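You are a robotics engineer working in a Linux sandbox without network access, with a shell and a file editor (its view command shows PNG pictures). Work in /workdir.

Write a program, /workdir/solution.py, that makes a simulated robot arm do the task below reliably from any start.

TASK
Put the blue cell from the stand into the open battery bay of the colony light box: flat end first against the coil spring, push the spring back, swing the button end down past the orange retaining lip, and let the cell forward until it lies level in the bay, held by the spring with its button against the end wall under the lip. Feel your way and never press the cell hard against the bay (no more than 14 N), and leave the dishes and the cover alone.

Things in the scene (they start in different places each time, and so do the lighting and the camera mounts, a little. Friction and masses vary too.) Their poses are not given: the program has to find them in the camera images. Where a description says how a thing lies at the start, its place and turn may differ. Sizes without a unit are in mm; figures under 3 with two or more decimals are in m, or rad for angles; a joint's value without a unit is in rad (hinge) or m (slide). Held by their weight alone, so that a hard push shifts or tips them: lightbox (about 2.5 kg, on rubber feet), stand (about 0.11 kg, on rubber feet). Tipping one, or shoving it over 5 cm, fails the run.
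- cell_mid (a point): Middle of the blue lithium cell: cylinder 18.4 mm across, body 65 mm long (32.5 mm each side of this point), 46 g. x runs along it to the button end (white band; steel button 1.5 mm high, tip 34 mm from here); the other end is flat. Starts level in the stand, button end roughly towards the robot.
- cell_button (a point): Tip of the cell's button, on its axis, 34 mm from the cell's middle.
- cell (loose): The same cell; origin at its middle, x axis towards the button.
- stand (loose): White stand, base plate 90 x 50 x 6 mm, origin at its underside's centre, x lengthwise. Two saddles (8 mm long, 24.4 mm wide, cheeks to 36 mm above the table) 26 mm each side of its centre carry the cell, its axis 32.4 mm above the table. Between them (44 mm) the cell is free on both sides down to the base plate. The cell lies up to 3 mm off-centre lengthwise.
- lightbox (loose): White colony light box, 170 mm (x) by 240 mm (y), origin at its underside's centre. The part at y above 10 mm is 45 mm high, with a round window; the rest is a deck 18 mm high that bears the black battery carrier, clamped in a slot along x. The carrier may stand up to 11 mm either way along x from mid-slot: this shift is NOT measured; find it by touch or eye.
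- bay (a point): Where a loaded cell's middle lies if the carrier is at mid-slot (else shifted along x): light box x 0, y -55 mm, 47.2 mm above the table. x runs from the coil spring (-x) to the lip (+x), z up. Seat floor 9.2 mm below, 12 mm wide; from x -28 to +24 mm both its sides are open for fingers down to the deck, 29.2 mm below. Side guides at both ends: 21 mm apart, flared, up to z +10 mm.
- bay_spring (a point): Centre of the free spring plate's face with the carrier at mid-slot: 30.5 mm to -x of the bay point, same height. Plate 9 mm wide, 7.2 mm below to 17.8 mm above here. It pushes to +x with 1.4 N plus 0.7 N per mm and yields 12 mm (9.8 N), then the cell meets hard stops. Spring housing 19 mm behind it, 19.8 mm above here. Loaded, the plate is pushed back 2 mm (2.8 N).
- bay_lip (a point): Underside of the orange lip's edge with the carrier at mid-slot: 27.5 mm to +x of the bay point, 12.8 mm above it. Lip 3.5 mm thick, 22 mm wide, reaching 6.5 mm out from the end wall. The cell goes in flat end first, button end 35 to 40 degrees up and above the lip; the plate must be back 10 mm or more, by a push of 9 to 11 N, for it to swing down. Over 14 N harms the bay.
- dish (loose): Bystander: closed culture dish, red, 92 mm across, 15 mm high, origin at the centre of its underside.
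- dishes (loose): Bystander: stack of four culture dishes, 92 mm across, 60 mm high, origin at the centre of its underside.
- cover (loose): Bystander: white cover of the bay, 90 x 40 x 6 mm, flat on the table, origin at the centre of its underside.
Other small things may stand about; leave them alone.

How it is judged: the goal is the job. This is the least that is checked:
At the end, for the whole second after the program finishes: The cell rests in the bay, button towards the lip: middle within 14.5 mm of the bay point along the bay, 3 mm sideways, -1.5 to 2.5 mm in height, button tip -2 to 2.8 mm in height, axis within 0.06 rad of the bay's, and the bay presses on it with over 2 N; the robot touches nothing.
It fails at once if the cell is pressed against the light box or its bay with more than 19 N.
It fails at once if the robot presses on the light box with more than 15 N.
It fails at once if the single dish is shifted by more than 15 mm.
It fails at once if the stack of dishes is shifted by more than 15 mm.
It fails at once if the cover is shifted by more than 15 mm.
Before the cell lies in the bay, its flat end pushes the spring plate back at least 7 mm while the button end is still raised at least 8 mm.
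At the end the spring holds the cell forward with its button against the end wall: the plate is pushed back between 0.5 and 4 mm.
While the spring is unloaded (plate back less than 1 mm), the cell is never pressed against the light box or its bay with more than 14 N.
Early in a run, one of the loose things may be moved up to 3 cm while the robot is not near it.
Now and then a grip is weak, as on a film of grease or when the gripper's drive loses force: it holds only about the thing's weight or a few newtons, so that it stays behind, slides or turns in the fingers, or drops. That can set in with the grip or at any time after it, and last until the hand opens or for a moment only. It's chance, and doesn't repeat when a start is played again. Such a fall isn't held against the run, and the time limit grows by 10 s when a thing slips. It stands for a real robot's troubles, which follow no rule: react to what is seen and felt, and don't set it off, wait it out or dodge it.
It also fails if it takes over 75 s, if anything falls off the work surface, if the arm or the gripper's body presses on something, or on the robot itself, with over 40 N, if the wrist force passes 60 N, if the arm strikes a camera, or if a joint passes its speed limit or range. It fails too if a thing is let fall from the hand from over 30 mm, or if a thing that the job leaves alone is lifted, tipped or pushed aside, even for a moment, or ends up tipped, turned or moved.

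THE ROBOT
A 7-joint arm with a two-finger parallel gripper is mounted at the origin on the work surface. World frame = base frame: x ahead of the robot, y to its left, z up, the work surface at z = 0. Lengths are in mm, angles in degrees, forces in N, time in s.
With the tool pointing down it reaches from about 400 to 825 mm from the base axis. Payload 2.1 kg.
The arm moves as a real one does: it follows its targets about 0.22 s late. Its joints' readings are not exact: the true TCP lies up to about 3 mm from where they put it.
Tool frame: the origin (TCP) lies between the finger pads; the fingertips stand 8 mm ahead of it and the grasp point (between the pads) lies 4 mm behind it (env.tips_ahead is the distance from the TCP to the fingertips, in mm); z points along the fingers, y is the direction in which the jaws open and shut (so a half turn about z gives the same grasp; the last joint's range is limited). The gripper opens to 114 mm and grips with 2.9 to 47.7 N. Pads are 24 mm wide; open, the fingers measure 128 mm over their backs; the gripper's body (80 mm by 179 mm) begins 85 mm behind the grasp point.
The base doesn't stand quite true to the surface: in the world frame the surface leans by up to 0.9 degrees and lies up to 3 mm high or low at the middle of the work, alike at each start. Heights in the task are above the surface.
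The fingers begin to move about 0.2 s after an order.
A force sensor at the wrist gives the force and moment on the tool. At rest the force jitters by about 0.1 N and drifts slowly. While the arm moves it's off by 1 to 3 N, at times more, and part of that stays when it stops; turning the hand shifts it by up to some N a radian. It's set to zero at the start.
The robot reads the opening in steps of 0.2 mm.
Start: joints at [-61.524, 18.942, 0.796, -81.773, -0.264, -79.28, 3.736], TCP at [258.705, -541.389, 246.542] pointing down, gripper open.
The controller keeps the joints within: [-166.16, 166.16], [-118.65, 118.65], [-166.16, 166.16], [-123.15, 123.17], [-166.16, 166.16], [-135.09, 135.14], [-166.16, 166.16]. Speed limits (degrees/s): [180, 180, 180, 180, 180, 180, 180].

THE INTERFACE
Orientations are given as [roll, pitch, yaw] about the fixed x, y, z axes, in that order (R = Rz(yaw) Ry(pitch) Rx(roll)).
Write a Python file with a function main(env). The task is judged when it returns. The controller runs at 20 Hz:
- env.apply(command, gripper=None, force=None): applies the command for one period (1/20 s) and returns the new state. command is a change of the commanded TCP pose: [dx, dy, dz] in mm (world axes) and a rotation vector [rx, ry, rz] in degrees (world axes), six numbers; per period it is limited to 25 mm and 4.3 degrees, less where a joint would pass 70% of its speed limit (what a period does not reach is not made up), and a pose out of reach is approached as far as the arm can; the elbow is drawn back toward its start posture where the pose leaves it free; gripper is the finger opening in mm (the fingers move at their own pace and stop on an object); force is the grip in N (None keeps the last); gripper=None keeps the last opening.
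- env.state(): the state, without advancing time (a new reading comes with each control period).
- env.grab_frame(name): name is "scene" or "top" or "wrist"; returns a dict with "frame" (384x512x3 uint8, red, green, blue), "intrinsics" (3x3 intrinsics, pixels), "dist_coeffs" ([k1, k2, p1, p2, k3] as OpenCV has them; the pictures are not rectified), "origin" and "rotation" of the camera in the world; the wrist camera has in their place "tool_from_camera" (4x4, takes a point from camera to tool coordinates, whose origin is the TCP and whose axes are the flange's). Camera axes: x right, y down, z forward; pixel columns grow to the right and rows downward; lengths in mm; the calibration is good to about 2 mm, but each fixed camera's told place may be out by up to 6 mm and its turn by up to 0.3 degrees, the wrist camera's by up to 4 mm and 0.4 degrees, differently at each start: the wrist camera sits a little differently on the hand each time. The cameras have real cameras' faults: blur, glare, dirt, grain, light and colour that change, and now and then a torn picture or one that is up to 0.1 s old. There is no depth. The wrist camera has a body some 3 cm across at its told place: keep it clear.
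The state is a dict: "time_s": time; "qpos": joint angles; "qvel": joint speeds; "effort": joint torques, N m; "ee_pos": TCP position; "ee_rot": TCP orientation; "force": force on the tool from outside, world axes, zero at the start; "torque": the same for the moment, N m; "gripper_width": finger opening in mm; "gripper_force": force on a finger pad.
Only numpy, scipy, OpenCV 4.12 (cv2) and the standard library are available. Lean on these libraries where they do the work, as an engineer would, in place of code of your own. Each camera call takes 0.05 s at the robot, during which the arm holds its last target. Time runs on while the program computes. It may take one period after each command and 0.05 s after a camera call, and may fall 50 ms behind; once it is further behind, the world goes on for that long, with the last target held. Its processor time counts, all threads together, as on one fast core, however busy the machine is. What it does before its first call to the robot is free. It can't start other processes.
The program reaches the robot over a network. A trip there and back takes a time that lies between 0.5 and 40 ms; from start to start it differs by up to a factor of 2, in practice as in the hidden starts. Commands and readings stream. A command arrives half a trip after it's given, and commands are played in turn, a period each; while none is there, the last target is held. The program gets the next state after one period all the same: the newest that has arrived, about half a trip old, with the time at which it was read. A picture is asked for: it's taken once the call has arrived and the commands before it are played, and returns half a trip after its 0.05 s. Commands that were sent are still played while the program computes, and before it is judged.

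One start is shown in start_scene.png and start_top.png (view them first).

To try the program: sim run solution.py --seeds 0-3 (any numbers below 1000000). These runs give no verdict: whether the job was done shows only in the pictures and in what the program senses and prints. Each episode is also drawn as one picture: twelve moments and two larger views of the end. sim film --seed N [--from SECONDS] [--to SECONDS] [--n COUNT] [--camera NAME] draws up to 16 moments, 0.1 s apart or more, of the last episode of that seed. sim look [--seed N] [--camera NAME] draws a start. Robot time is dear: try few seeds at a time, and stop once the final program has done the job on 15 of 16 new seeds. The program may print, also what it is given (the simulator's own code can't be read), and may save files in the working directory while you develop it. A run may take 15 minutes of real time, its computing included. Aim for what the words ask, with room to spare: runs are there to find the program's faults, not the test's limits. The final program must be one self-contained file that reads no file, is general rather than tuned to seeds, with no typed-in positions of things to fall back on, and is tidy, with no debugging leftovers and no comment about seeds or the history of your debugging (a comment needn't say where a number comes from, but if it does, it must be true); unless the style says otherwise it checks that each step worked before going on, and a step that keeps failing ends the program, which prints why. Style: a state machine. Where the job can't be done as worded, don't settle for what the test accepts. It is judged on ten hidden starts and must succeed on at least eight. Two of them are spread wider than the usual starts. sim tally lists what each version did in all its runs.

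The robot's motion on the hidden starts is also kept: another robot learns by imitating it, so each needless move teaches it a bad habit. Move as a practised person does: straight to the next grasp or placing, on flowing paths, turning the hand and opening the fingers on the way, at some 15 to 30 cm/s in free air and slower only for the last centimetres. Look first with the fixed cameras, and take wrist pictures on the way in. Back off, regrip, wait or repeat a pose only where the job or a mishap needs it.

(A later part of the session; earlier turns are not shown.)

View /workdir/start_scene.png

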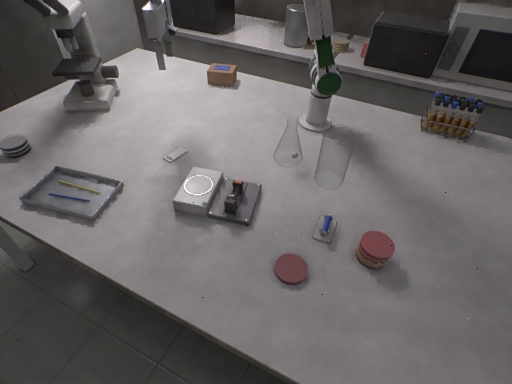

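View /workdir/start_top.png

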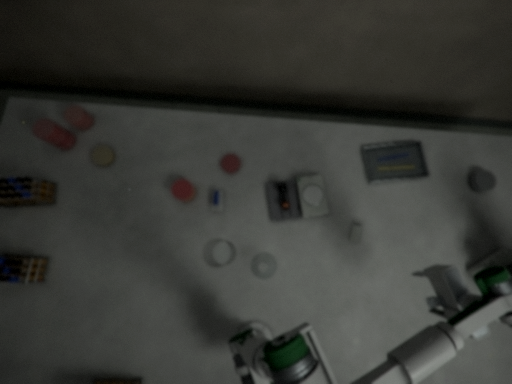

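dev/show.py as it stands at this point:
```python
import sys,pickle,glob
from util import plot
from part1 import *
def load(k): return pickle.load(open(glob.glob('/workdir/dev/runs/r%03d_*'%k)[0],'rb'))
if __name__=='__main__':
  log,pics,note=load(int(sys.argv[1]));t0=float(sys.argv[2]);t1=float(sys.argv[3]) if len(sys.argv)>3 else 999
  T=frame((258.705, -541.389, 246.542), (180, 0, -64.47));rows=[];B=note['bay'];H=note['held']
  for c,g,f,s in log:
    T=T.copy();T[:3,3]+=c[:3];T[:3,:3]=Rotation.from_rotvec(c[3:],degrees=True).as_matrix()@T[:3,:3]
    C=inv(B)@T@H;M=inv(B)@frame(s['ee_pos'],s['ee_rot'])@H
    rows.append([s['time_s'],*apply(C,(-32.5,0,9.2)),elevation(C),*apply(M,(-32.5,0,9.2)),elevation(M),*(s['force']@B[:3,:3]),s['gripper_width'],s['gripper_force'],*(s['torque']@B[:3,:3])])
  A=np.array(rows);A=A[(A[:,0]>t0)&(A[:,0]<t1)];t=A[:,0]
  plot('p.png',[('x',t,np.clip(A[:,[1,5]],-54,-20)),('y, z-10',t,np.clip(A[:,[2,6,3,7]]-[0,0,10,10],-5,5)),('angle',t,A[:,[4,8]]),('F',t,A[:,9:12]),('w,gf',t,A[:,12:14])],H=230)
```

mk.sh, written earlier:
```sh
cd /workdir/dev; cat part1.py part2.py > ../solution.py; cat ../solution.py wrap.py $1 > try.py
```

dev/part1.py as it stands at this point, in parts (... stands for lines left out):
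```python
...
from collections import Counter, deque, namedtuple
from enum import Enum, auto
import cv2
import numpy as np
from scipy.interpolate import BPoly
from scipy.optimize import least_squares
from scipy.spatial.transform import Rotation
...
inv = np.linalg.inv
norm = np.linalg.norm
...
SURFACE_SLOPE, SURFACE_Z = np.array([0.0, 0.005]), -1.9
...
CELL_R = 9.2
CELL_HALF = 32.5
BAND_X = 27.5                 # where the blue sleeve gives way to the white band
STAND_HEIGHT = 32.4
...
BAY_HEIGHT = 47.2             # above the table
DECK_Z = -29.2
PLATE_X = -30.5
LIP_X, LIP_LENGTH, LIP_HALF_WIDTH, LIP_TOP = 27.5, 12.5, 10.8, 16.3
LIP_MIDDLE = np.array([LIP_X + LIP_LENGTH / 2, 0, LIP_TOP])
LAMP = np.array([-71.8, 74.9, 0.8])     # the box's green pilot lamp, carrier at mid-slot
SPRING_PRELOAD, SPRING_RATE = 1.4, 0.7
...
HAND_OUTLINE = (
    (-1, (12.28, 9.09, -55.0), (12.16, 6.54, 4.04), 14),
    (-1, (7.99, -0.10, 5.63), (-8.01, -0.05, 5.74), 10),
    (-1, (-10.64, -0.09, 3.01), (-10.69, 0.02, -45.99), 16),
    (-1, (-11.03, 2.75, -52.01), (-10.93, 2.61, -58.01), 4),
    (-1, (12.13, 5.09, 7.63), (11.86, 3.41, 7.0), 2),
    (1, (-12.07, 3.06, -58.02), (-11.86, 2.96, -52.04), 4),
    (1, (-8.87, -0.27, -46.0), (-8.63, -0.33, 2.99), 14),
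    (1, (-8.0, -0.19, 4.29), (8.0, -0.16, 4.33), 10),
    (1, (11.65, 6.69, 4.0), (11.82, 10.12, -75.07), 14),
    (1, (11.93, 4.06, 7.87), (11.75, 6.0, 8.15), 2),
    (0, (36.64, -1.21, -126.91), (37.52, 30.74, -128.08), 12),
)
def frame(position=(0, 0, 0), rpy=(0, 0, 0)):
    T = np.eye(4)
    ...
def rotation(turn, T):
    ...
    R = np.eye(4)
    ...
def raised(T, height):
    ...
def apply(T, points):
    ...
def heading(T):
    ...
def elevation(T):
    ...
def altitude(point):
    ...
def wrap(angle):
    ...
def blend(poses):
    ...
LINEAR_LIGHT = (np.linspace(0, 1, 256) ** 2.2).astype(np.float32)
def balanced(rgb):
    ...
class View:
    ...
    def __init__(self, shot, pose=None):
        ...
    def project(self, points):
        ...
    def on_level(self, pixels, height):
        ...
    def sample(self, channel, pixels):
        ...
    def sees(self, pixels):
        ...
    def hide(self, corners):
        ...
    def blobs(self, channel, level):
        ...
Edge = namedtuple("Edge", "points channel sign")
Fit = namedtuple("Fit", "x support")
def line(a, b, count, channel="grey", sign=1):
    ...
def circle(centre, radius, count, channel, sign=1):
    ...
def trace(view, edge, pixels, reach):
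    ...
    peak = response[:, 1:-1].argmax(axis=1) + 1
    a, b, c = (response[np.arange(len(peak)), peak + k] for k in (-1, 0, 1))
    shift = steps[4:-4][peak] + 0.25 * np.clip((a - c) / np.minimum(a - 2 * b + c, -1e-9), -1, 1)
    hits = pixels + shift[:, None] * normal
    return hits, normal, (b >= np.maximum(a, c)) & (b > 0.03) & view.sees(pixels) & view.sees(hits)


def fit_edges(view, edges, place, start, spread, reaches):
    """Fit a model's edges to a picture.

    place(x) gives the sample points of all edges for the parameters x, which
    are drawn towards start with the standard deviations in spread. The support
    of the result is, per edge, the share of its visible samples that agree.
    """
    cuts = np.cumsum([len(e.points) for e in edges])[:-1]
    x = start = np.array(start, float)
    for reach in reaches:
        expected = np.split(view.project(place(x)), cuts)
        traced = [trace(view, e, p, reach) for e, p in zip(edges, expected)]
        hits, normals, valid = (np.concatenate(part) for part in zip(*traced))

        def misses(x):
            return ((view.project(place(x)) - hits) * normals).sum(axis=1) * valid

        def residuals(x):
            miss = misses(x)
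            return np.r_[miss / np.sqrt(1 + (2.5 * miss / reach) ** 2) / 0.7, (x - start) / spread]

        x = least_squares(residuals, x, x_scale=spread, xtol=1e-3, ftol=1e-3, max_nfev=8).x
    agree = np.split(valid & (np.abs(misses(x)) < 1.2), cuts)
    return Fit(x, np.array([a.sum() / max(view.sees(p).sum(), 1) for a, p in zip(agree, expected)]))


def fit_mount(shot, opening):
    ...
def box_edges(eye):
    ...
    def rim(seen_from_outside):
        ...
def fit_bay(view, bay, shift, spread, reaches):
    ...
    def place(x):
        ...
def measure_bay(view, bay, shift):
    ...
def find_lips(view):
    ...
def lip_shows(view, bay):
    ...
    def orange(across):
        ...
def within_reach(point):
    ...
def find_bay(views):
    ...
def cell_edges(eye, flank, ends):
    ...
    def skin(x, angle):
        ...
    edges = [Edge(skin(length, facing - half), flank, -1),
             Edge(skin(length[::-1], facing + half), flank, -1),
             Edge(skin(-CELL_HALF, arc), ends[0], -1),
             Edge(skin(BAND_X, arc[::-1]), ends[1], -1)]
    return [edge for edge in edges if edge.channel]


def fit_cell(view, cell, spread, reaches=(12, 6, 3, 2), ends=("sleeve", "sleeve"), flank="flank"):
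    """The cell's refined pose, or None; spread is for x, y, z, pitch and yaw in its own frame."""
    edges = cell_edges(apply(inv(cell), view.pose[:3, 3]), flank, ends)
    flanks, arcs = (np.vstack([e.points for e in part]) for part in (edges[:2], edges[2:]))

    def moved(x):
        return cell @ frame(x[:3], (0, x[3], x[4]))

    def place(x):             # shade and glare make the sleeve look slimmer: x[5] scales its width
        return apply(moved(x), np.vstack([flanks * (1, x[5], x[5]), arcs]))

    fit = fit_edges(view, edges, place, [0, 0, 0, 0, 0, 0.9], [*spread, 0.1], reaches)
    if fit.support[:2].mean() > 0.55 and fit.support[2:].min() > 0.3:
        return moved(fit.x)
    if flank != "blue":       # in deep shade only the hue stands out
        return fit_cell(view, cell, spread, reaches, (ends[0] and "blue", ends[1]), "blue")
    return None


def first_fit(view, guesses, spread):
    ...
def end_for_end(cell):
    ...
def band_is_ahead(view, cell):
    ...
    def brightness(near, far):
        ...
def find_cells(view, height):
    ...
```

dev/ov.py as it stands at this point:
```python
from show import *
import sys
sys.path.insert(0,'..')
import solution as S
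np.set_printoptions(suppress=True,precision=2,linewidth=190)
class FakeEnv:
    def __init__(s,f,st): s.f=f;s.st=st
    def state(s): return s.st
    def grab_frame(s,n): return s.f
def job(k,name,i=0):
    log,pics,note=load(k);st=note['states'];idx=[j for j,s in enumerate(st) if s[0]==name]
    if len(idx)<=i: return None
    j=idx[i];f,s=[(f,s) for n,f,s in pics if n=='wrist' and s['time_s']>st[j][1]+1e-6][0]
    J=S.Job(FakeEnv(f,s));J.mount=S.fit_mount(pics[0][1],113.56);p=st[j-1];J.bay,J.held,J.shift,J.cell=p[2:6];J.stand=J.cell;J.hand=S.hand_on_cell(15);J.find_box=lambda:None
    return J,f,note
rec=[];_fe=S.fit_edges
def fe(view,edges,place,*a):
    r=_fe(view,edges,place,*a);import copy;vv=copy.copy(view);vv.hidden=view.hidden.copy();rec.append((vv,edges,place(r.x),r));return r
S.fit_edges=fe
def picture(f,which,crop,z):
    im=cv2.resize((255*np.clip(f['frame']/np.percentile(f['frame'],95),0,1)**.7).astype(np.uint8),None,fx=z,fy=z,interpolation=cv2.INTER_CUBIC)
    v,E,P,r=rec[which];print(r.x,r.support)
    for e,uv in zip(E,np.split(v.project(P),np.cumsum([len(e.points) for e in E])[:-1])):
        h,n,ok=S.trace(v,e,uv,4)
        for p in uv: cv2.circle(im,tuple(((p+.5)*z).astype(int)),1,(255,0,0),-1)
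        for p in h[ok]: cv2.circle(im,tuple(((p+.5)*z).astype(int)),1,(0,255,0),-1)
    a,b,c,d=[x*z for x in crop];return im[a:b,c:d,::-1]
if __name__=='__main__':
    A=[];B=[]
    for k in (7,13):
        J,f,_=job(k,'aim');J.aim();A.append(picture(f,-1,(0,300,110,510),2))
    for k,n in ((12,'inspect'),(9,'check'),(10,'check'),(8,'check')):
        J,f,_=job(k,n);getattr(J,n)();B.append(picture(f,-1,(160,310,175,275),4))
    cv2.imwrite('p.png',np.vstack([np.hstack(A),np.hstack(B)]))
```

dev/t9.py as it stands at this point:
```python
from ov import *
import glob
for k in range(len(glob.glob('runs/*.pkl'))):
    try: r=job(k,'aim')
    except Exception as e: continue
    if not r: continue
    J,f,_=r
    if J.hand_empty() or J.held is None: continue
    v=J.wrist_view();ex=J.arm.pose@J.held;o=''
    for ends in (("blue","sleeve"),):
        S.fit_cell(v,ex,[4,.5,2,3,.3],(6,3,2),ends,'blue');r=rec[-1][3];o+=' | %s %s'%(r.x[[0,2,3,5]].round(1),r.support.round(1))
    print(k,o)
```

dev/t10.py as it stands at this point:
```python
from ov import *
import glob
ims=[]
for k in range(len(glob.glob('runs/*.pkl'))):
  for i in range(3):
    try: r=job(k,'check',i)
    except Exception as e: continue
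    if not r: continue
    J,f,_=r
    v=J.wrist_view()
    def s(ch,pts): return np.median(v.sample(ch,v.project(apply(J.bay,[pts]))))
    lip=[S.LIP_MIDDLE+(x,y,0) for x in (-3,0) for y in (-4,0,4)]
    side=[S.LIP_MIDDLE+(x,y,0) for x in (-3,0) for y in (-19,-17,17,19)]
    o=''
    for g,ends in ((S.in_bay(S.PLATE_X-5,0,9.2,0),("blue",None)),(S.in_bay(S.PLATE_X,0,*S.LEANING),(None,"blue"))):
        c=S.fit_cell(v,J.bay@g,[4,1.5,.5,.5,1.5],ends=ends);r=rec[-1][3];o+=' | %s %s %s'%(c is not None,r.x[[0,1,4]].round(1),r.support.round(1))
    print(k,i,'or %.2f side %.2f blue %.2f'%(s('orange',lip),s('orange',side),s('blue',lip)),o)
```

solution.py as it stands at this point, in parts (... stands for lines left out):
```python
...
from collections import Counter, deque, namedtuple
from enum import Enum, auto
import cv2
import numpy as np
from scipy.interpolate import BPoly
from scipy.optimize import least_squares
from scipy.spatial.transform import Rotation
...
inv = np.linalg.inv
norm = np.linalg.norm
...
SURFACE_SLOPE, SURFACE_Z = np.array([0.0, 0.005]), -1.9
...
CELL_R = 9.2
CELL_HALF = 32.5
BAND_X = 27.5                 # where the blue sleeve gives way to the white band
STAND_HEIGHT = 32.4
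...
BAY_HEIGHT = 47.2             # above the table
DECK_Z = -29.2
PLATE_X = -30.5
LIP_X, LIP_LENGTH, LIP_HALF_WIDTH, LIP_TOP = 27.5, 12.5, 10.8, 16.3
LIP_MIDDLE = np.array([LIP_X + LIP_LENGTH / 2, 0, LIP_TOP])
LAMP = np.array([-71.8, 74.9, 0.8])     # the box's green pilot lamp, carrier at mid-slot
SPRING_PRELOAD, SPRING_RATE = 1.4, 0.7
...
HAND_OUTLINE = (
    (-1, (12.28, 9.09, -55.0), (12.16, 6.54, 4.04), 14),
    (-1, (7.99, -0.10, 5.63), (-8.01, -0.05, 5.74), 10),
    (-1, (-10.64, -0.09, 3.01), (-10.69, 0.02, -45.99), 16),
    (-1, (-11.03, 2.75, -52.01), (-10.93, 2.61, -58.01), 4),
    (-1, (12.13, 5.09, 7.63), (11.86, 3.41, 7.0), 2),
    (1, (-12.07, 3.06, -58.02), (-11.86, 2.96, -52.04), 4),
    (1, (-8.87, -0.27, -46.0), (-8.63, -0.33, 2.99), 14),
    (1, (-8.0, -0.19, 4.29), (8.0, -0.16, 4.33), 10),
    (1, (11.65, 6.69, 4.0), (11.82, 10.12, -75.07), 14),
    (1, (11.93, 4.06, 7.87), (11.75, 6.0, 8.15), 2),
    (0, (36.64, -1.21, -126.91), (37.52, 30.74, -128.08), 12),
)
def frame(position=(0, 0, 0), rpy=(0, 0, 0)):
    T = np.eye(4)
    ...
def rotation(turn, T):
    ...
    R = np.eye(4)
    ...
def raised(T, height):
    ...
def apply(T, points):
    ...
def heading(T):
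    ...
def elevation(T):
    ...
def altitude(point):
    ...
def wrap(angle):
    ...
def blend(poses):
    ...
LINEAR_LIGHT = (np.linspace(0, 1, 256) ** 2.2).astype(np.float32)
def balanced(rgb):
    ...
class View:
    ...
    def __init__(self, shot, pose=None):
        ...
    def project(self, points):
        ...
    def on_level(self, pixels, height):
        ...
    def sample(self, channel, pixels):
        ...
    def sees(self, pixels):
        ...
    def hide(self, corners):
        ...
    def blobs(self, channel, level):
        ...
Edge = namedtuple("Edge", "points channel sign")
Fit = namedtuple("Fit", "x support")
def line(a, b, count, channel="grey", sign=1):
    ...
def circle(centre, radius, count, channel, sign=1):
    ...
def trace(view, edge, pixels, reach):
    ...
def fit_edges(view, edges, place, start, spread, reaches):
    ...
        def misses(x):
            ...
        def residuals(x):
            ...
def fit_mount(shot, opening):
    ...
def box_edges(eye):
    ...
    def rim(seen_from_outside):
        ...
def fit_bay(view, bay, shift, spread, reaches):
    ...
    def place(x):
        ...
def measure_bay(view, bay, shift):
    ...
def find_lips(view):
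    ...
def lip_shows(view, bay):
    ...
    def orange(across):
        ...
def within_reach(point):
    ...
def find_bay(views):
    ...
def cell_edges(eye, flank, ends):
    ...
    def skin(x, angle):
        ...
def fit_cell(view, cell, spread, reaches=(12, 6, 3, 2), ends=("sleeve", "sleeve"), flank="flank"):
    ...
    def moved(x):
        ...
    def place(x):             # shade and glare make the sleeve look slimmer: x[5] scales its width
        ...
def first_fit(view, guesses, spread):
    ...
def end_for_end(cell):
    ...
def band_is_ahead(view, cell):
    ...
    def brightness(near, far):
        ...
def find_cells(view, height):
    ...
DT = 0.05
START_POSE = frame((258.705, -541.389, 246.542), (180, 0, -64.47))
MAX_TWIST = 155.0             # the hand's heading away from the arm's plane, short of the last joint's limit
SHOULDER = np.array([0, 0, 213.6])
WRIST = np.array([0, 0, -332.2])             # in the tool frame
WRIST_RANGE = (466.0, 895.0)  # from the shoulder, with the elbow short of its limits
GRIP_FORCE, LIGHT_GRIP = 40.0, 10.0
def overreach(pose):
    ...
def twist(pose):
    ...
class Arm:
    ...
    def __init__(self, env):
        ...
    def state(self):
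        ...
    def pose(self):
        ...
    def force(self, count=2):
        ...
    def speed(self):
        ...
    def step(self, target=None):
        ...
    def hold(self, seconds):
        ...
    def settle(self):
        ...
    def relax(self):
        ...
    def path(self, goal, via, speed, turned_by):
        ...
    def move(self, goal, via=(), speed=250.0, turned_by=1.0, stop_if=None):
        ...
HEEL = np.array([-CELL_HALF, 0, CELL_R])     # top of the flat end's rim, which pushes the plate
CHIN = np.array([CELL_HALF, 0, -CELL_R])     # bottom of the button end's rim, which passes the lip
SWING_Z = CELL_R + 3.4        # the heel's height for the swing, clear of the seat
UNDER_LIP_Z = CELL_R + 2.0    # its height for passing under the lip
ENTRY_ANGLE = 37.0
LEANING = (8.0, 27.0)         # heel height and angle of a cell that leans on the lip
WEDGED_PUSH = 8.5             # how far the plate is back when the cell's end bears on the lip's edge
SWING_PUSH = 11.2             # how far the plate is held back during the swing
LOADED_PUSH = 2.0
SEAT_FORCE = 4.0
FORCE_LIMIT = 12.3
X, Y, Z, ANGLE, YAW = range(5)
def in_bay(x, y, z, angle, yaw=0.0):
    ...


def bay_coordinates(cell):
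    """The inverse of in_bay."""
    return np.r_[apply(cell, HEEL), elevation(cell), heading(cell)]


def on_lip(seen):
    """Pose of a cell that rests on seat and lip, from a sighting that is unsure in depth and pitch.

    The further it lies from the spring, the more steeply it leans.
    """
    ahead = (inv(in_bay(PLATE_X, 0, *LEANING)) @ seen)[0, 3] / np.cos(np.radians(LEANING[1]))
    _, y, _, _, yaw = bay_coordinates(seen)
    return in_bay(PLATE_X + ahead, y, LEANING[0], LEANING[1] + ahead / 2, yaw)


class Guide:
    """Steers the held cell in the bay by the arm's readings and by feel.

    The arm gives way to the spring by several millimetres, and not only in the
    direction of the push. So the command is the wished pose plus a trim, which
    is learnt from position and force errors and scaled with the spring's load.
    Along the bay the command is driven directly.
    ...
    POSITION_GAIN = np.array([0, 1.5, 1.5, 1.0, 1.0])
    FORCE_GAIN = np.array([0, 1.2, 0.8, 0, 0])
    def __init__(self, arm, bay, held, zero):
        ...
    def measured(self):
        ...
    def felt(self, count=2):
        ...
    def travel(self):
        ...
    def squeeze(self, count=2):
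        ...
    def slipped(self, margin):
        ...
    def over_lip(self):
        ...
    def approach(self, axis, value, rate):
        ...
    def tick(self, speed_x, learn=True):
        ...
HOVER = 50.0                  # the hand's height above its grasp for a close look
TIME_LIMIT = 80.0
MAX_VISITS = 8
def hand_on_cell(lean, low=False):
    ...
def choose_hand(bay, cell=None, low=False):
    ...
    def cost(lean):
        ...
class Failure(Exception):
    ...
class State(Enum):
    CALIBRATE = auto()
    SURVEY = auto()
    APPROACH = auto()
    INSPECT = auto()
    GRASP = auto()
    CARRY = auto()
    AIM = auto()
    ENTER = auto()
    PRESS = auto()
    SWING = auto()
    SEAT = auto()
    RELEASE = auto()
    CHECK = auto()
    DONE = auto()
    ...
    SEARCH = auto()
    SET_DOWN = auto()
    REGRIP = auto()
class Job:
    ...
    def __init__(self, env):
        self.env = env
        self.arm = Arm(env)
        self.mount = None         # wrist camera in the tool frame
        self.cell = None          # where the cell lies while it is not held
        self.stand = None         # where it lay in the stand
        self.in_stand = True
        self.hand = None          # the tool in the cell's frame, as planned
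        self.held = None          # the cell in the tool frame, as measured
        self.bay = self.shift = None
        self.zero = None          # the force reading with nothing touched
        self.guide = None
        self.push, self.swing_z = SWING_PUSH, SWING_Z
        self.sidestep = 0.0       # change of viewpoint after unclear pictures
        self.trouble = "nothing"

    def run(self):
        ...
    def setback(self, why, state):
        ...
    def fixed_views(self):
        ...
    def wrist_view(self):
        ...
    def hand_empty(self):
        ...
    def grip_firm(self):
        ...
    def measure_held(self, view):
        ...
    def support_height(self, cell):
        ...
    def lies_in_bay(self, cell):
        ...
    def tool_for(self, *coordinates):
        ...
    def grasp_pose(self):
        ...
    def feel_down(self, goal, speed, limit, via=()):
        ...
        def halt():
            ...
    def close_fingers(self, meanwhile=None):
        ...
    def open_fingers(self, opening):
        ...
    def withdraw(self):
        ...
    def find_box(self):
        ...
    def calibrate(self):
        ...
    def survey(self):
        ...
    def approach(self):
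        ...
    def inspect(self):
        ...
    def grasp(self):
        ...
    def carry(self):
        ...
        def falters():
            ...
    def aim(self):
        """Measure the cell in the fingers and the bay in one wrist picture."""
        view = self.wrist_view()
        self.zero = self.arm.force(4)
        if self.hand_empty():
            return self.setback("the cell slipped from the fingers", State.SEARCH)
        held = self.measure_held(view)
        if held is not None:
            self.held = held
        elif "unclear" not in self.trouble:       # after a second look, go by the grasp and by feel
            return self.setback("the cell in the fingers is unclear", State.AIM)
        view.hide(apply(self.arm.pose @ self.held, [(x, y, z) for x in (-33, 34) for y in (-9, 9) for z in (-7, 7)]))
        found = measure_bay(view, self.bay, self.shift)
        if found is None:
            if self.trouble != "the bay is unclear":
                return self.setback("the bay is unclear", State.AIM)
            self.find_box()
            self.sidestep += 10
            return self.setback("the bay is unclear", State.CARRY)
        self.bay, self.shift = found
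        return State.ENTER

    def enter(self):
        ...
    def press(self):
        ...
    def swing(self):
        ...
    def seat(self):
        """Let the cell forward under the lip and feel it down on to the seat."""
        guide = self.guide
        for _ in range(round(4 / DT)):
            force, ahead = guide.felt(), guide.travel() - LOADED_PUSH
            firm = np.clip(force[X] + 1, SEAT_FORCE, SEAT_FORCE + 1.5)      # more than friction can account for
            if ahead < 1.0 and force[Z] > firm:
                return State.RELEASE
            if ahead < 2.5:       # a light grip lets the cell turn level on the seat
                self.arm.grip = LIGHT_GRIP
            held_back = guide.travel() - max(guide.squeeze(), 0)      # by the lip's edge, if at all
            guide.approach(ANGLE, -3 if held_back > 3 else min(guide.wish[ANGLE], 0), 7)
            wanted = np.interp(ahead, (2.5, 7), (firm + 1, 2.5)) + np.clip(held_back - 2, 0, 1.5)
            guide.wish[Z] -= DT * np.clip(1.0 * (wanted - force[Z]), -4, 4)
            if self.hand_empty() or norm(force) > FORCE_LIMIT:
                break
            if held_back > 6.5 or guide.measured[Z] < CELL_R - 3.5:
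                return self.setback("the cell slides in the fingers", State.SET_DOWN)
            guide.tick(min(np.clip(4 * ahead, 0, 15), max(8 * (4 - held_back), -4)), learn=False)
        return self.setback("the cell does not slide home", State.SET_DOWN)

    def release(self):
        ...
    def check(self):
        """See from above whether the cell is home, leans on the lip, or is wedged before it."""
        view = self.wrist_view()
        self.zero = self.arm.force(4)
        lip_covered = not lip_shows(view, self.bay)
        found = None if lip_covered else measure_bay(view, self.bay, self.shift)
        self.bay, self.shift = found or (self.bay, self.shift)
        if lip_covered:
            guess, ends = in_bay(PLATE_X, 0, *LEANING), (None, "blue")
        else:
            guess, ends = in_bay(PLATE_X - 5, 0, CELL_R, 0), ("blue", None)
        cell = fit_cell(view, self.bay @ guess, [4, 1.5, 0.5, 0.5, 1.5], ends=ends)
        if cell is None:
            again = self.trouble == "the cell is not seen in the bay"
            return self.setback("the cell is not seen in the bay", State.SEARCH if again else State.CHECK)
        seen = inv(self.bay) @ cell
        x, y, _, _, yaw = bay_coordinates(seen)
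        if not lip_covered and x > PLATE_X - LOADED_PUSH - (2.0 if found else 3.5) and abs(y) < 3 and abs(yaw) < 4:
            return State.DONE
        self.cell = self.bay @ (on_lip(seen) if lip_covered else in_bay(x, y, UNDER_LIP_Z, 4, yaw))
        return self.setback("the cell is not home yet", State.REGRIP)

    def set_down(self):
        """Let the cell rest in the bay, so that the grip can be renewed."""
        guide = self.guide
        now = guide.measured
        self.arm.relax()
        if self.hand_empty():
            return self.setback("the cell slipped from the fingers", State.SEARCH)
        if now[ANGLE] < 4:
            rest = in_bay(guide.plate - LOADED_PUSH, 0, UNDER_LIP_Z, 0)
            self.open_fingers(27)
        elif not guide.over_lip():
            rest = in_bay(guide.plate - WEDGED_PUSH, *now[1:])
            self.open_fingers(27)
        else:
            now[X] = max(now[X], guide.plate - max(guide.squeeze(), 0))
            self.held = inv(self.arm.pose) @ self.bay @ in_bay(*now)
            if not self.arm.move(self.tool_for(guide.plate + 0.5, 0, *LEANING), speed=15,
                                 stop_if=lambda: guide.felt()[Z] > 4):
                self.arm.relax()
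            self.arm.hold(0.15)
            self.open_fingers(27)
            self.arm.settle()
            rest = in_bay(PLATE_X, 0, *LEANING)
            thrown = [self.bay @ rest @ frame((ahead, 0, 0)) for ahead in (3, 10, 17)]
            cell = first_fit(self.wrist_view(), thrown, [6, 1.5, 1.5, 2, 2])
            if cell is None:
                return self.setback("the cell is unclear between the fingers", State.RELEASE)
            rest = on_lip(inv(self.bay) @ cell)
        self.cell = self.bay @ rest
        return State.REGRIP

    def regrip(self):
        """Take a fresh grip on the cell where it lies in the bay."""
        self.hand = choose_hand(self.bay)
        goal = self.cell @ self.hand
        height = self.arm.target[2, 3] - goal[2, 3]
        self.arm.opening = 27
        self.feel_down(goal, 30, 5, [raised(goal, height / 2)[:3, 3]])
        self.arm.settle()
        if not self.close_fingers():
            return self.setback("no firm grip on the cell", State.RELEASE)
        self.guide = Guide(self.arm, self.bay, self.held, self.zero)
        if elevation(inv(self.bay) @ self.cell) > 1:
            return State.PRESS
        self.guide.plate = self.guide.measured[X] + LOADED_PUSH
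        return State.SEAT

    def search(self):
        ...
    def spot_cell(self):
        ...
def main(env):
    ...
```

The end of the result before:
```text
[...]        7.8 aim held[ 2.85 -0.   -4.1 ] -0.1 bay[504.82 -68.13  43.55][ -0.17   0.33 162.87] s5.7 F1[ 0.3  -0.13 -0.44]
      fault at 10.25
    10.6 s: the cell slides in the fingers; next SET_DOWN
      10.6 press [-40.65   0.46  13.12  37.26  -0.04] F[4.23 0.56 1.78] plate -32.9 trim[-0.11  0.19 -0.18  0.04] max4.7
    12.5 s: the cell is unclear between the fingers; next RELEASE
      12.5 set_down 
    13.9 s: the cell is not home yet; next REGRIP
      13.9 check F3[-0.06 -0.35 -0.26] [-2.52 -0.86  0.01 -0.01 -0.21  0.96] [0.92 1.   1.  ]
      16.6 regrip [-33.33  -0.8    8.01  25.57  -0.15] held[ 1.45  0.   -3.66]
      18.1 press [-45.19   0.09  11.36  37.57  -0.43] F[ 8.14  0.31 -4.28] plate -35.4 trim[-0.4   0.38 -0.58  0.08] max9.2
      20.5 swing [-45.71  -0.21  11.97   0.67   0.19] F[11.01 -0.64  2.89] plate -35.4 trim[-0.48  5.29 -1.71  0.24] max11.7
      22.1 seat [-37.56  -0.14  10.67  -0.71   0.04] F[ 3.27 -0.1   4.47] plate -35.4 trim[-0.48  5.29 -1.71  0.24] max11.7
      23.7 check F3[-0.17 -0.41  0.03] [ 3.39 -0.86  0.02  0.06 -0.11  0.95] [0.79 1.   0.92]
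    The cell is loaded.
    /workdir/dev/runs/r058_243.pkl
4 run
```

```bash
cd /workdir/dev && python3 - <<'E'
from show import *
for k,a,b in((59,21.5,22.2),):
  log,_,n=load(k);B=n['bay'];print(k)
  for c,g,f,s in log:
    if a<s['time_s']<b: print(round(s['time_s'],2),g,f,round(s['gripper_width'],1),round(s['gripper_force'],1),np.round(apply(inv(B),s['ee_pos']),1),np.round(s['force']@B[:3,:3],1))
ims=[]
for k,idx in((59,(1,3,4)),(57,(3,4,5)),(58,(3,)),(56,(3,4))):
  _,pics,_=load(k);W=[f['frame'] for n,f,s in pics if n=='wrist']
  ims+=[cv2.resize(W[i][:330,40:440],None,fx=1.5,fy=1.5,interpolation=cv2.INTER_CUBIC) for i in idx]
cv2.imwrite('raw.png',np.vstack([np.hstack(ims[i:i+3]) for i in (0,3,6)])[...,::-1])
E
```

View /workdir/dev/raw.png

```text
59
21.53 8 40.0 16.4 40.0 [-3.4  1.7 -2.6] [5.9 0.6 0. ]
21.58 8 40.0 16.4 40.0 [-3.1  1.7 -2.7] [5.9 0.2 0.3]
21.63 8 40.0 16.4 40.0 [-2.8  1.7 -2.7] [5.7 0.4 0.7]
21.68 8 40.0 16.4 40.0 [-2.4  1.6 -2.7] [5.6 0.3 0.9]
21.73 8 40.0 16.4 40.0 [-2.1  1.6 -2.8] [5.  0.4 1.2]
21.78 8 40.0 16.4 40.0 [-1.7  1.6 -2.8] [5.1 0.1 1.3]
21.83 8 40.0 16.4 40.0 [-1.4  1.5 -2.9] [4.7 0.3 1.6]
21.88 8 10.0 16.9 10.0 [-1.1  1.5 -3. ] [4.5 0.7 1.1]
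21.93 8 10.0 16.9 10.0 [-1.1  1.5 -3.1] [4.3 0.3 1.6]
21.98 8 10.0 16.9 10.0 [-1.1  1.4 -3.2] [3.9 0.6 2.2]
22.03 8 10.0 16.9 10.0 [-1.1  1.4 -3.2] [3.8 0.9 2.2]
22.08 8 10.0 17.0 4.2 [-2.9  1.1 -3.1] [-0.8  1.8 -0. ]
22.13 8 10.0 17.0 2.1 [-3.8  0.5 -2.9] [-0.6  2.1 -0. ]
22.18 8 10.0 17.2 1.9 [-3.7  0.5 -3. ] [-0.5  2.1  0.2]
```

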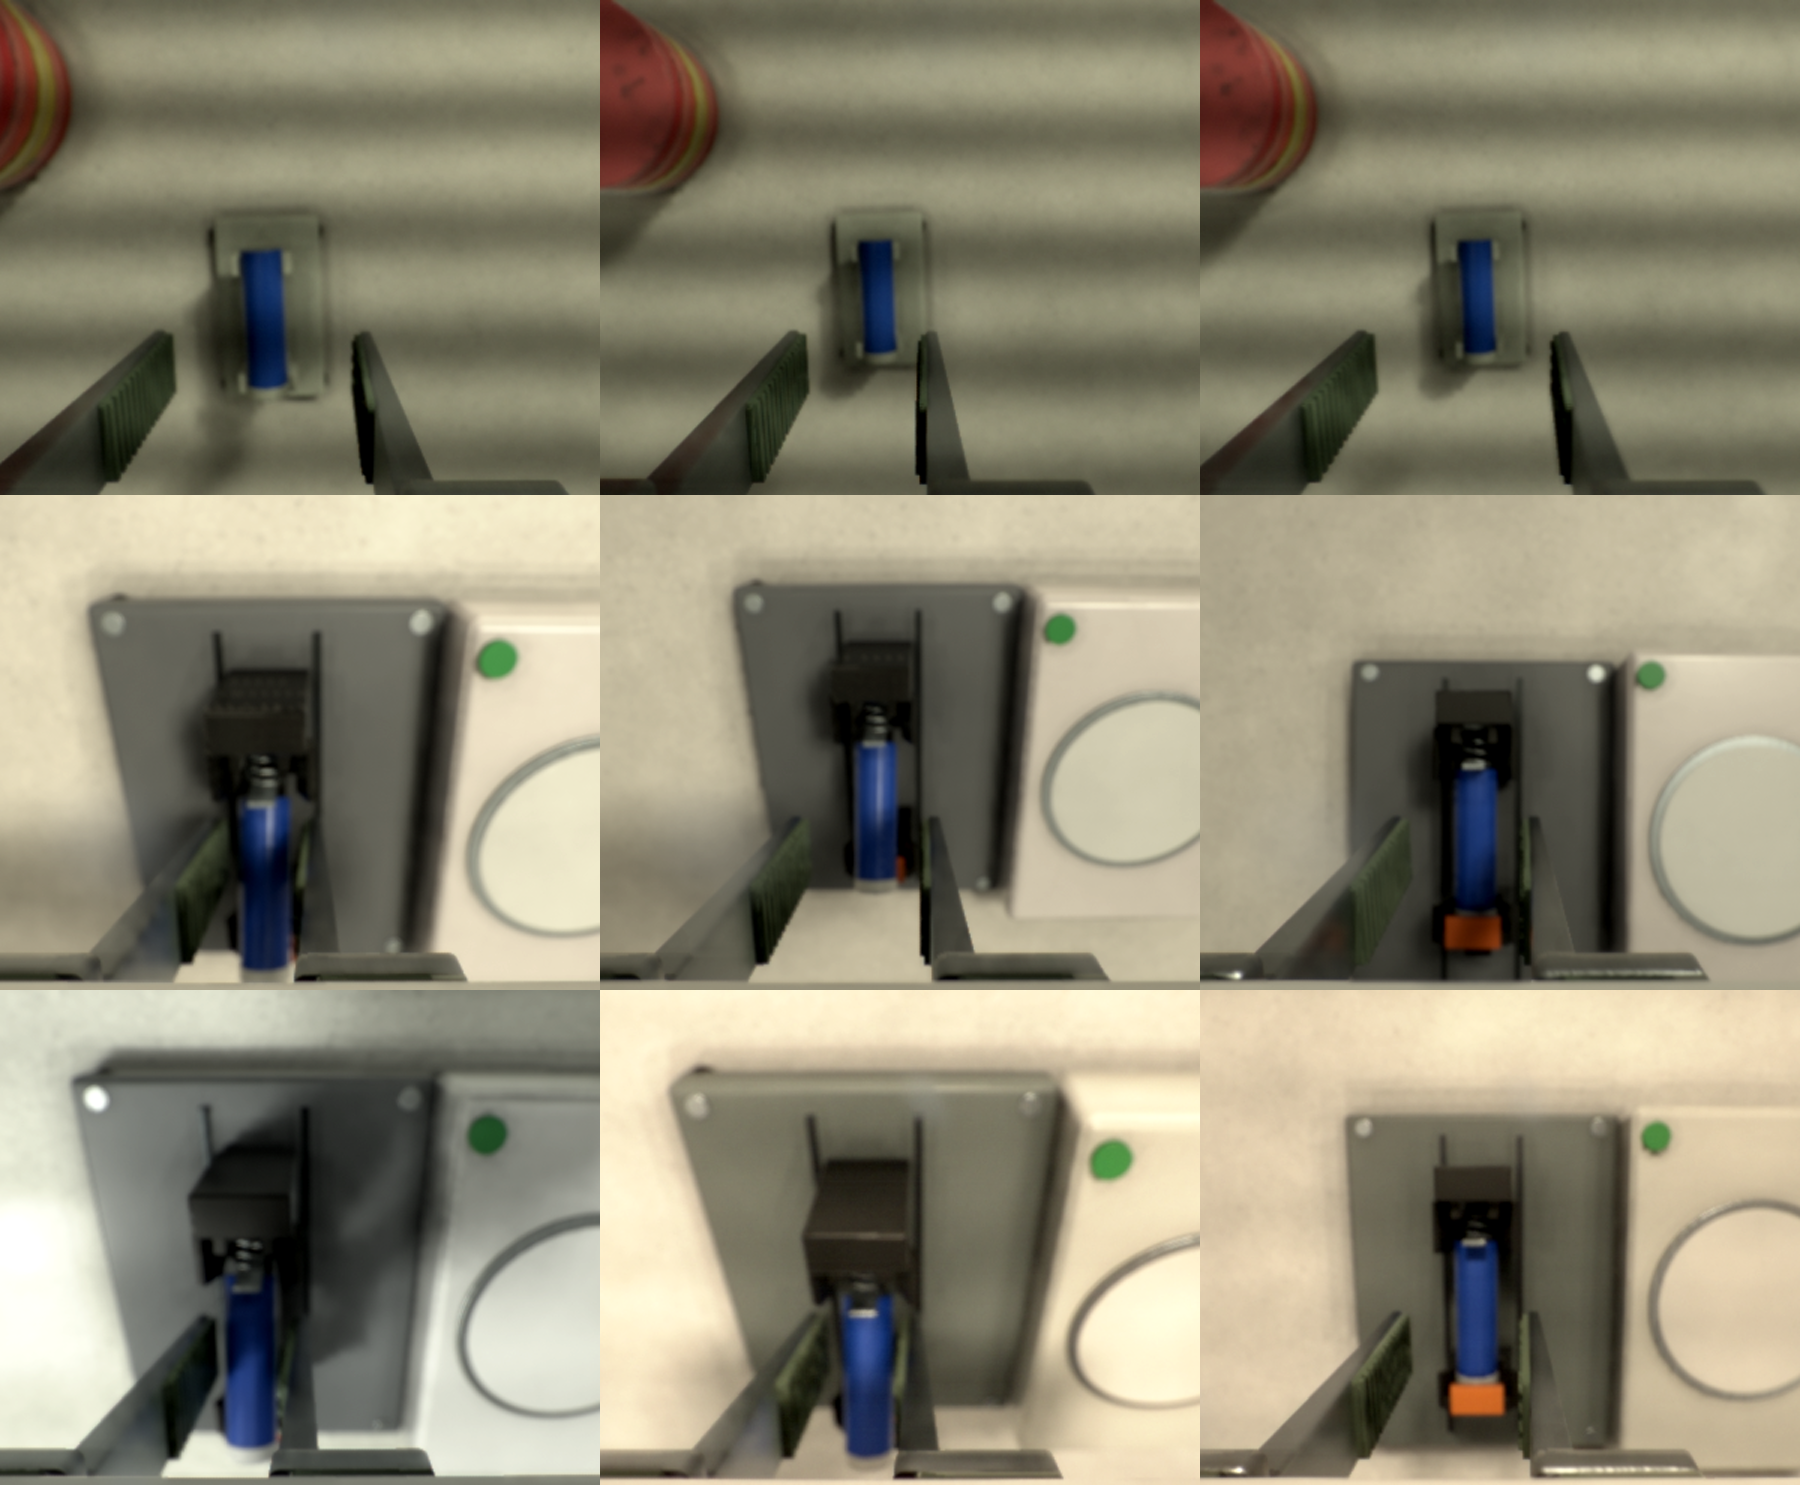

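```bash
cd /workdir/dev && cat > t11.py <<'E'
from ov import *
log,pics,note=load(59)
J,f,_=job(59,'inspect');J.trouble=''
print(J.cell[:3,3]);J.inspect()
for r in rec[1:]: print(r[3].x,r[3].support)
v=rec[-1][0];print([ (c[:3,3],S.heading(c)) for c in S.find_cells(v,32.4)])
cv2.imwrite('p.png',np.hstack([picture(f,1,(140,300,160,280),5),picture(f,2,(140,300,160,280),5)]))
for k in (56,57,58,59):
    log,pics,note=load(k);st=note['states'];j=[i for i,s in enumerate(st) if s[0]=='set_down'][0]
    J,f,_=job(k,'set_down');v=J.wrist_view();rest=S.in_bay(S.PLATE_X,0,*S.LEANING)
    for ends in ((None,'sleeve'),(None,'blue'),('sleeve',None)):
        c=S.fit_cell(v,J.bay@rest@frame((3,0,0)),[6,1.5,.5,.5,2],(30,10,3,2),ends);print(k,ends,c is not None,rec[-1][3].x,rec[-1][3].support)
E
python3 t11.py
```

View /workdir/dev/p.png

```text
[389.17 298.65  31.99]
4.8 s: the cell's outline is unclear; next INSPECT
[-0.17 -0.57 -0.18  0.08  0.1   0.88] [1.   1.   0.25 1.  ]
[ 1.18 -0.55 -0.01  0.01  0.21  0.84] [1. 1. 1. 0.]
[(array([394.52, 299.58,  32.  ]), np.float64(175.92902575968444))]
[-0.17 -0.57 -0.18  0.08  0.1   0.88] [1.   1.   0.25 1.  ]
[ 1.18 -0.55 -0.01  0.01  0.21  0.84] [1. 1. 1. 0.]
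56 (None, 'sleeve') True [-1.98 -0.38  0.01 -0.01 -0.37  0.97] [0.92 1.   1.  ]
56 (None, 'blue') True [-3.65 -0.43 -0.01  0.02 -0.6   0.97] [1.   0.96 1.  ]
56 ('sleeve', None) True [ 3.36 -0.14  0.02 -0.01  0.34  0.98] [1.   0.92 0.75]
57 (None, 'sleeve') False [ 0.1  -0.41  0.    0.02  0.95  0.87] [0.42 0.83 0.  ]
57 (None, 'blue') False [ 0.1  -0.41  0.    0.02  0.95  0.87] [0.42 0.83 0.  ]
57 ('sleeve', None) True [ 1.1  -0.29  0.    0.05 -0.16  0.9 ] [0.62 0.96 0.58]
58 (None, 'sleeve') True [-4.27 -0.79  0.   -0.02 -0.15  0.92] [0.67 0.83 1.  ]
58 (None, 'blue') True [-5.32 -0.8  -0.    0.01 -0.24  0.92] [0.62 0.88 1.  ]
58 ('sleeve', None) True [ 0.99 -0.84  0.02 -0.04 -0.43  0.92] [0.58 0.83 0.33]
59 (None, 'sleeve') True [-5.02  0.97 -0.03 -0.02 -1.42  0.89] [0.7  0.71 1.  ]
59 (None, 'blue') True [-6.28  1.05 -0.04  0.01 -1.37  0.89] [0.8  0.75 1.  ]
59 ('sleeve', None) True [ 1.86  0.88 -0.01  0.   -1.32  0.89] [0.8  0.75 0.83]
```

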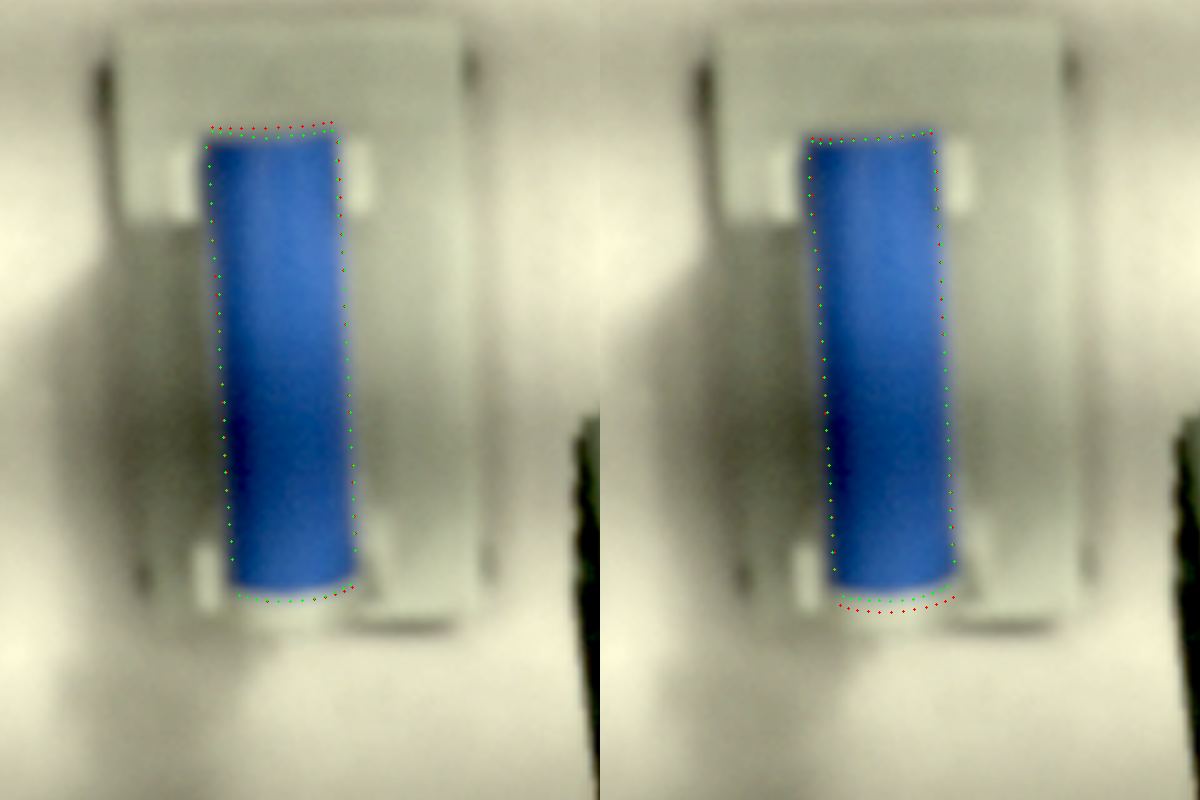

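```bash
cd /workdir/dev && python3 - <<'E'
s=open('part2.py').read()
def rep(a,b):
    global s
    assert s.count(a)==1,a
    s=s.replace(a,b)
a=s.index("            rest = in_bay(PLATE_X, 0, *LEANING)\n            thrown");b=s.index("        self.cell = self.bay @ rest")
s=s[:a]+'''            rest = find_leaning(self.wrist_view(), self.bay)
            if rest is None:
                return self.setback("the cell is unclear between the fingers", State.RELEASE)
'''+s[b:]
a=s.index("def on_lip(seen)");b=s.index("class Guide:")
s=s[:a]+'''def find_leaning(view, bay):
    """Pose, bay frame, of a cell that rests on seat and lip, or None.

    The spring may have thrown it forward, and then it leans more steeply.
    """
    rest = in_bay(PLATE_X, 0, *LEANING)
    for ends in ((None, "sleeve"), ("sleeve", None)):      # the plate may hide one end, the gripper the other
        cell = fit_cell(view, bay @ rest, [6, 1.5, 0.5, 0.5, 2], (30, 10, 3, 2), ends)
        if cell is not None:
            ahead = max((inv(bay @ rest) @ cell)[0, 3], 0) / np.cos(np.radians(LEANING[1]))
            _, y, _, _, yaw = bay_coordinates(inv(bay) @ cell)
            return in_bay(PLATE_X + ahead, y, LEANING[0], LEANING[1] + ahead / 2, yaw)
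    return None


'''+s[b:]
a=s.index("        lip_covered = not lip_shows");b=s.index("    def set_down")
s=s[:a]+'''        rest = None
        if lip_shows(view, self.bay):
            found = measure_bay(view, self.bay, self.shift)
            self.bay, self.shift = found or (self.bay, self.shift)
            guess = self.bay @ in_bay(PLATE_X - 5, 0, CELL_R, 0)
            cell = fit_cell(view, guess, [4, 1.5, 0.5, 0.5, 1.5], ends=("blue", None))
            if cell is not None:
                x, y, _, _, yaw = bay_coordinates(inv(self.bay) @ cell)
                if x > PLATE_X - LOADED_PUSH - (2.0 if found else 3.5) and abs(y) < 3 and abs(yaw) < 4:
                    return State.DONE
                rest = in_bay(x, y, UNDER_LIP_Z, 4, yaw)
        else:
            rest = find_leaning(view, self.bay)
        if rest is None:
            again = self.trouble == "the cell is not seen in the bay"
            return self.setback("the cell is not seen in the bay", State.SEARCH if again else State.CHECK)
        self.cell = self.bay @ rest
        return self.setback("the cell is not home yet", State.REGRIP)

'''+s[b:]
rep('''            if ahead < 2.5:       # a light grip lets the cell turn level on the seat
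                self.arm.grip = LIGHT_GRIP
''','''            if ahead < 2.5 and self.pitch_unsure:      # a light grip lets the cell turn level on the seat
                self.arm.grip = LIGHT_GRIP
''')
rep('''        self.in_stand = True
''','''        self.in_stand = True
        self.pitch_unsure = False     # the cell was taken from an uneven rest, or has turned in the fingers
''')
rep('''        if held is not None:
            self.held = held
''','''        if held is not None:
            self.pitch_unsure = not self.in_stand or abs(elevation(self.hand @ held)) > 0.3
            self.held = held
''')
rep('''        self.hand = choose_hand(self.bay)
        goal = self.cell @ self.hand
''','''        self.hand, self.pitch_unsure = choose_hand(self.bay), True
        goal = self.cell @ self.hand
''')
rep('''abs(elevation(self.hand @ held)) > 0.3''','''abs(elevation(self.hand @ held)) > 0.5''')
open('part2.py','w').write(s)
s=open('part1.py').read()
rep('def fit_edges(view, edges, place, start, spread, reaches):','def fit_edges(view, edges, place, start, spread, reaches, tolerance=1.2):')
rep('np.abs(misses(x)) < 1.2)','np.abs(misses(x)) < tolerance)')
rep('''    of the result is, per edge, the share of its visible samples that agree.
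''','''    of the result is, per edge, the share of its visible samples that agree
    within a tolerance in pixels.
''')
rep('[*spread, 0.1], reaches)','[*spread, 0.1], reaches, tolerance=2.0)')
rep('def fit_cell(view, cell, spread, reaches=(12, 6, 3, 2),','def fit_cell(view, cell, spread, reaches=(12, 6, 3),')
open('part1.py','w').write(s)
s=open('ov.py').read()
rep('def fe(view,edges,place,*a):\n    r=_fe(view,edges,place,*a)','def fe(view,edges,place,*a,**k):\n    r=_fe(view,edges,place,*a,**k)')
open('ov.py','w').write(s)
E
sh mk.sh; cat > t12.py <<'E'
from ov import *
import glob
for k in range(3,len(glob.glob('runs/*.pkl'))):
    o='%d'%k
    r=job(k,'inspect')
    if r:
        J,f,n=r;J.in_stand=True;del rec[:];st=J.inspect();o+=' %s %d %s'%(st.name,len(rec),rec[-1][3].support.round(1))
    r=job(k,'check')
    if r:
        J,f,n=r;st=J.check();o+=' | %s %s %s'%(st.name,rec[-1][3].x[[0,1,4]].round(1),rec[-1][3].support.round(1))
    if k in (56,57,58,59):
        J,f,_=job(k,'set_down');o+=' lean %s'%S.bay_coordinates(S.find_leaning(J.wrist_view(),J.bay))
    print(o)
E
python3 t12.py
```

```text
3 GRASP 1 [1. 1. 1. 1.] | DONE [ 3.2 -0.6  0.3] [0.9 1.  1. ]
4 APPROACH 1 [1. 1. 1. 1.] | DONE [ 2.7  1.8 -0.3] [1. 1. 1.]
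5 APPROACH 1 [1.  1.  0.9 1. ] | DONE [2.6 0.1 0.2] [1. 1. 1.]
6 GRASP 1 [1. 1. 1. 1.] | DONE [ 3.   0.8 -0.2] [1. 1. 1.]
7 APPROACH 1 [1. 1. 1. 1.]
8 GRASP 1 [1. 1. 1. 1.] | DONE [ 3.2 -0.4  0.2] [1. 1. 1.]
9 GRASP 1 [1. 1. 1. 1.] | DONE [ 2.5 -0.2  0.3] [1. 1. 1.]
10 GRASP 1 [1. 1. 1. 1.] | DONE [ 3.1 -0.3  0.7] [0.9 1.  1. ]
11 GRASP 1 [1. 1. 1. 1.] | DONE [ 2.7 -0.5 -0.2] [1. 1. 1.]
12 APPROACH 1 [1. 1. 1. 1.] | DONE [ 2.7 -0.7  0. ] [1. 1. 1.]
13 GRASP 1 [1. 1. 1. 1.]
14 GRASP 1 [1. 1. 1. 1.] | DONE [ 2.7 -0.1  0.2] [1. 1. 1.]
15 APPROACH 1 [1. 1. 1. 1.] | DONE [ 3.2 -0.4  0. ] [1. 1. 1.]
16 GRASP 1 [1. 1. 1. 1.] | DONE [ 2.8 -0.4  0.8] [1. 1. 1.]
17 GRASP 1 [1. 1. 1. 1.] | DONE [ 2.9 -0.1  0.5] [1. 1. 1.]
18 GRASP 1 [1. 1. 1. 1.]
19 GRASP 1 [1. 1. 1. 1.] | DONE [ 3.4  0.2 -0.3] [1. 1. 1.]
20 APPROACH 1 [1. 1. 1. 1.] | DONE [ 2.7 -0.6  0.7] [1. 1. 1.]
21 GRASP 1 [1. 1. 1. 1.] | DONE [ 2.8 -0.6  0.3] [1. 1. 1.]
22 GRASP 1 [1. 1. 1. 1.]
23 GRASP 1 [1. 1. 1. 1.] | DONE [ 2.9 -0.1  0.3] [1. 1. 1.]
24 GRASP 1 [1. 1. 1. 1.] | DONE [ 3.1 -0.6  0.1] [1. 1. 1.]
25 GRASP 1 [1. 1. 1. 1.] | DONE [ 3.4  0.1 -0.3] [1. 1. 1.]
26 APPROACH 1 [1. 1. 1. 1.]
25.2 s: the cell is not home yet; next REGRIP
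27 GRASP 1 [1. 1. 1. 1.] | REGRIP [-0.  -2.1 -0.4] [0.9 1.  0.8]
28 APPROACH 1 [1. 1. 1. 1.] | DONE [ 2.7 -0.2  0.7] [1. 1. 1.]
29 GRASP 1 [1. 1. 1. 1.] | DONE [ 3.1  0.3 -0. ] [1. 1. 1.]
30 GRASP 1 [1. 1. 1. 1.] | DONE [ 3.  -0.4  0.4] [0.9 1.  0.9]
20.8 s: the cell is not home yet; next REGRIP
31 APPROACH 1 [1. 1. 1. 1.] | REGRIP [ 8.2 -1.1  2.1] [1. 1. 1.]
32 APPROACH 1 [1. 1. 1. 1.] | DONE [ 3.5 -1.6  0. ] [1. 1. 1.]
33 GRASP 1 [1. 1. 1. 1.] | DONE [ 2.9 -0.2  0.8] [1. 1. 1.]
34 GRASP 1 [1. 1. 1. 1.] | DONE [ 3.5 -0.7  0.6] [0.9 1.  1. ]
35 GRASP 1 [1. 1. 1. 1.] | DONE [ 3.2  0.9 -0. ] [1.  1.  0.7]
36 GRASP 1 [1. 1. 1. 1.]
37 GRASP 1 [1. 1. 1. 1.] | DONE [ 4.6 -0.1  0.2] [1.  1.  0.7]
38 GRASP 1 [1. 1. 1. 1.] | DONE [ 2.9 -0.6  0.2] [0.9 1.  1. ]
39 GRASP 1 [1. 1. 1. 1.] | DONE [ 2.7 -1.5  0.5] [1.  1.  0.9]
40 GRASP 1 [1. 1. 1. 1.] | DONE [ 3.9 -1.1  1.1] [1.  1.  0.7]
41 GRASP 1 [1. 1. 1. 1.] | DONE [ 5.5 -2.1 -0.3] [1.  1.  0.7]
42 GRASP 1 [1. 1. 1. 1.] | DONE [ 4.1  0.4 -0.7] [1.  1.  0.7]
43 APPROACH 1 [1. 1. 1. 1.] | DONE [4.6 0.2 0.2] [1.  1.  0.7]
44 GRASP 1 [1. 1. 1. 1.] | DONE [ 3.1 -0.9  1.2] [1. 1. 1.]
45 APPROACH 1 [1. 1. 1. 1.] | DONE [ 4.  -0.6 -0.1] [0.9 1.  0.9]
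46 GRASP 1 [1. 1. 1. 1.] | DONE [ 3.6 -0.4  0.3] [1. 1. 1.]
47 APPROACH 1 [1. 1. 1. 1.] | DONE [ 2.7 -0.4 -0.4] [1. 1. 1.]
48 APPROACH 1 [1. 1. 1. 1.] | DONE [ 2.9 -0.7 -0.2] [1. 1. 1.]
49 GRASP 1 [1. 1. 1. 1.] | DONE [ 4.4 -0.4  0.1] [1.  1.  0.7]
50 GRASP 1 [1. 1. 1. 1.]
51 APPROACH 1 [1. 1. 1. 1.]
52 APPROACH 1 [1. 1. 1. 1.] | DONE [ 3.8 -1.6 -0.8] [1.  1.  0.7]
53 GRASP 1 [1. 1. 1. 1.] | DONE [ 3.2 -0.6 -0.4] [0.9 1.  1. ]
54 GRASP 1 [1. 1. 1. 1.] | DONE [ 2.9  0.7 -0.3] [1. 1. 1.]
55 APPROACH 1 [1. 1. 1. 1.]
56 APPROACH 1 [1. 1. 1. 1.] | DONE [ 5.1 -0.9 -0.4] [1.  1.  0.7] lean [-29.37  -0.17   8.    27.57  -0.4 ]
15.3 s: the cell is not home yet; next REGRIP
57 GRASP 1 [1. 1. 1. 1.] | REGRIP [ 1.4 -0.2 -0.3] [1. 1. 1.] lean [-29.7   -0.19   8.    27.4   -0.1 ]
13.9 s: the cell is not home yet; next REGRIP
58 GRASP 1 [1. 1. 1. 1.] | REGRIP [-1.2 -0.8 -0.1] [1. 1. 1.] lean [-30.5   -0.71   8.    27.    -0.15]
59 APPROACH 1 [1. 1. 1. 1.] | DONE [5.1 0.9 0.3] [1.  1.  0.7] lean [-30.5    1.77   8.    27.    -1.55]
```

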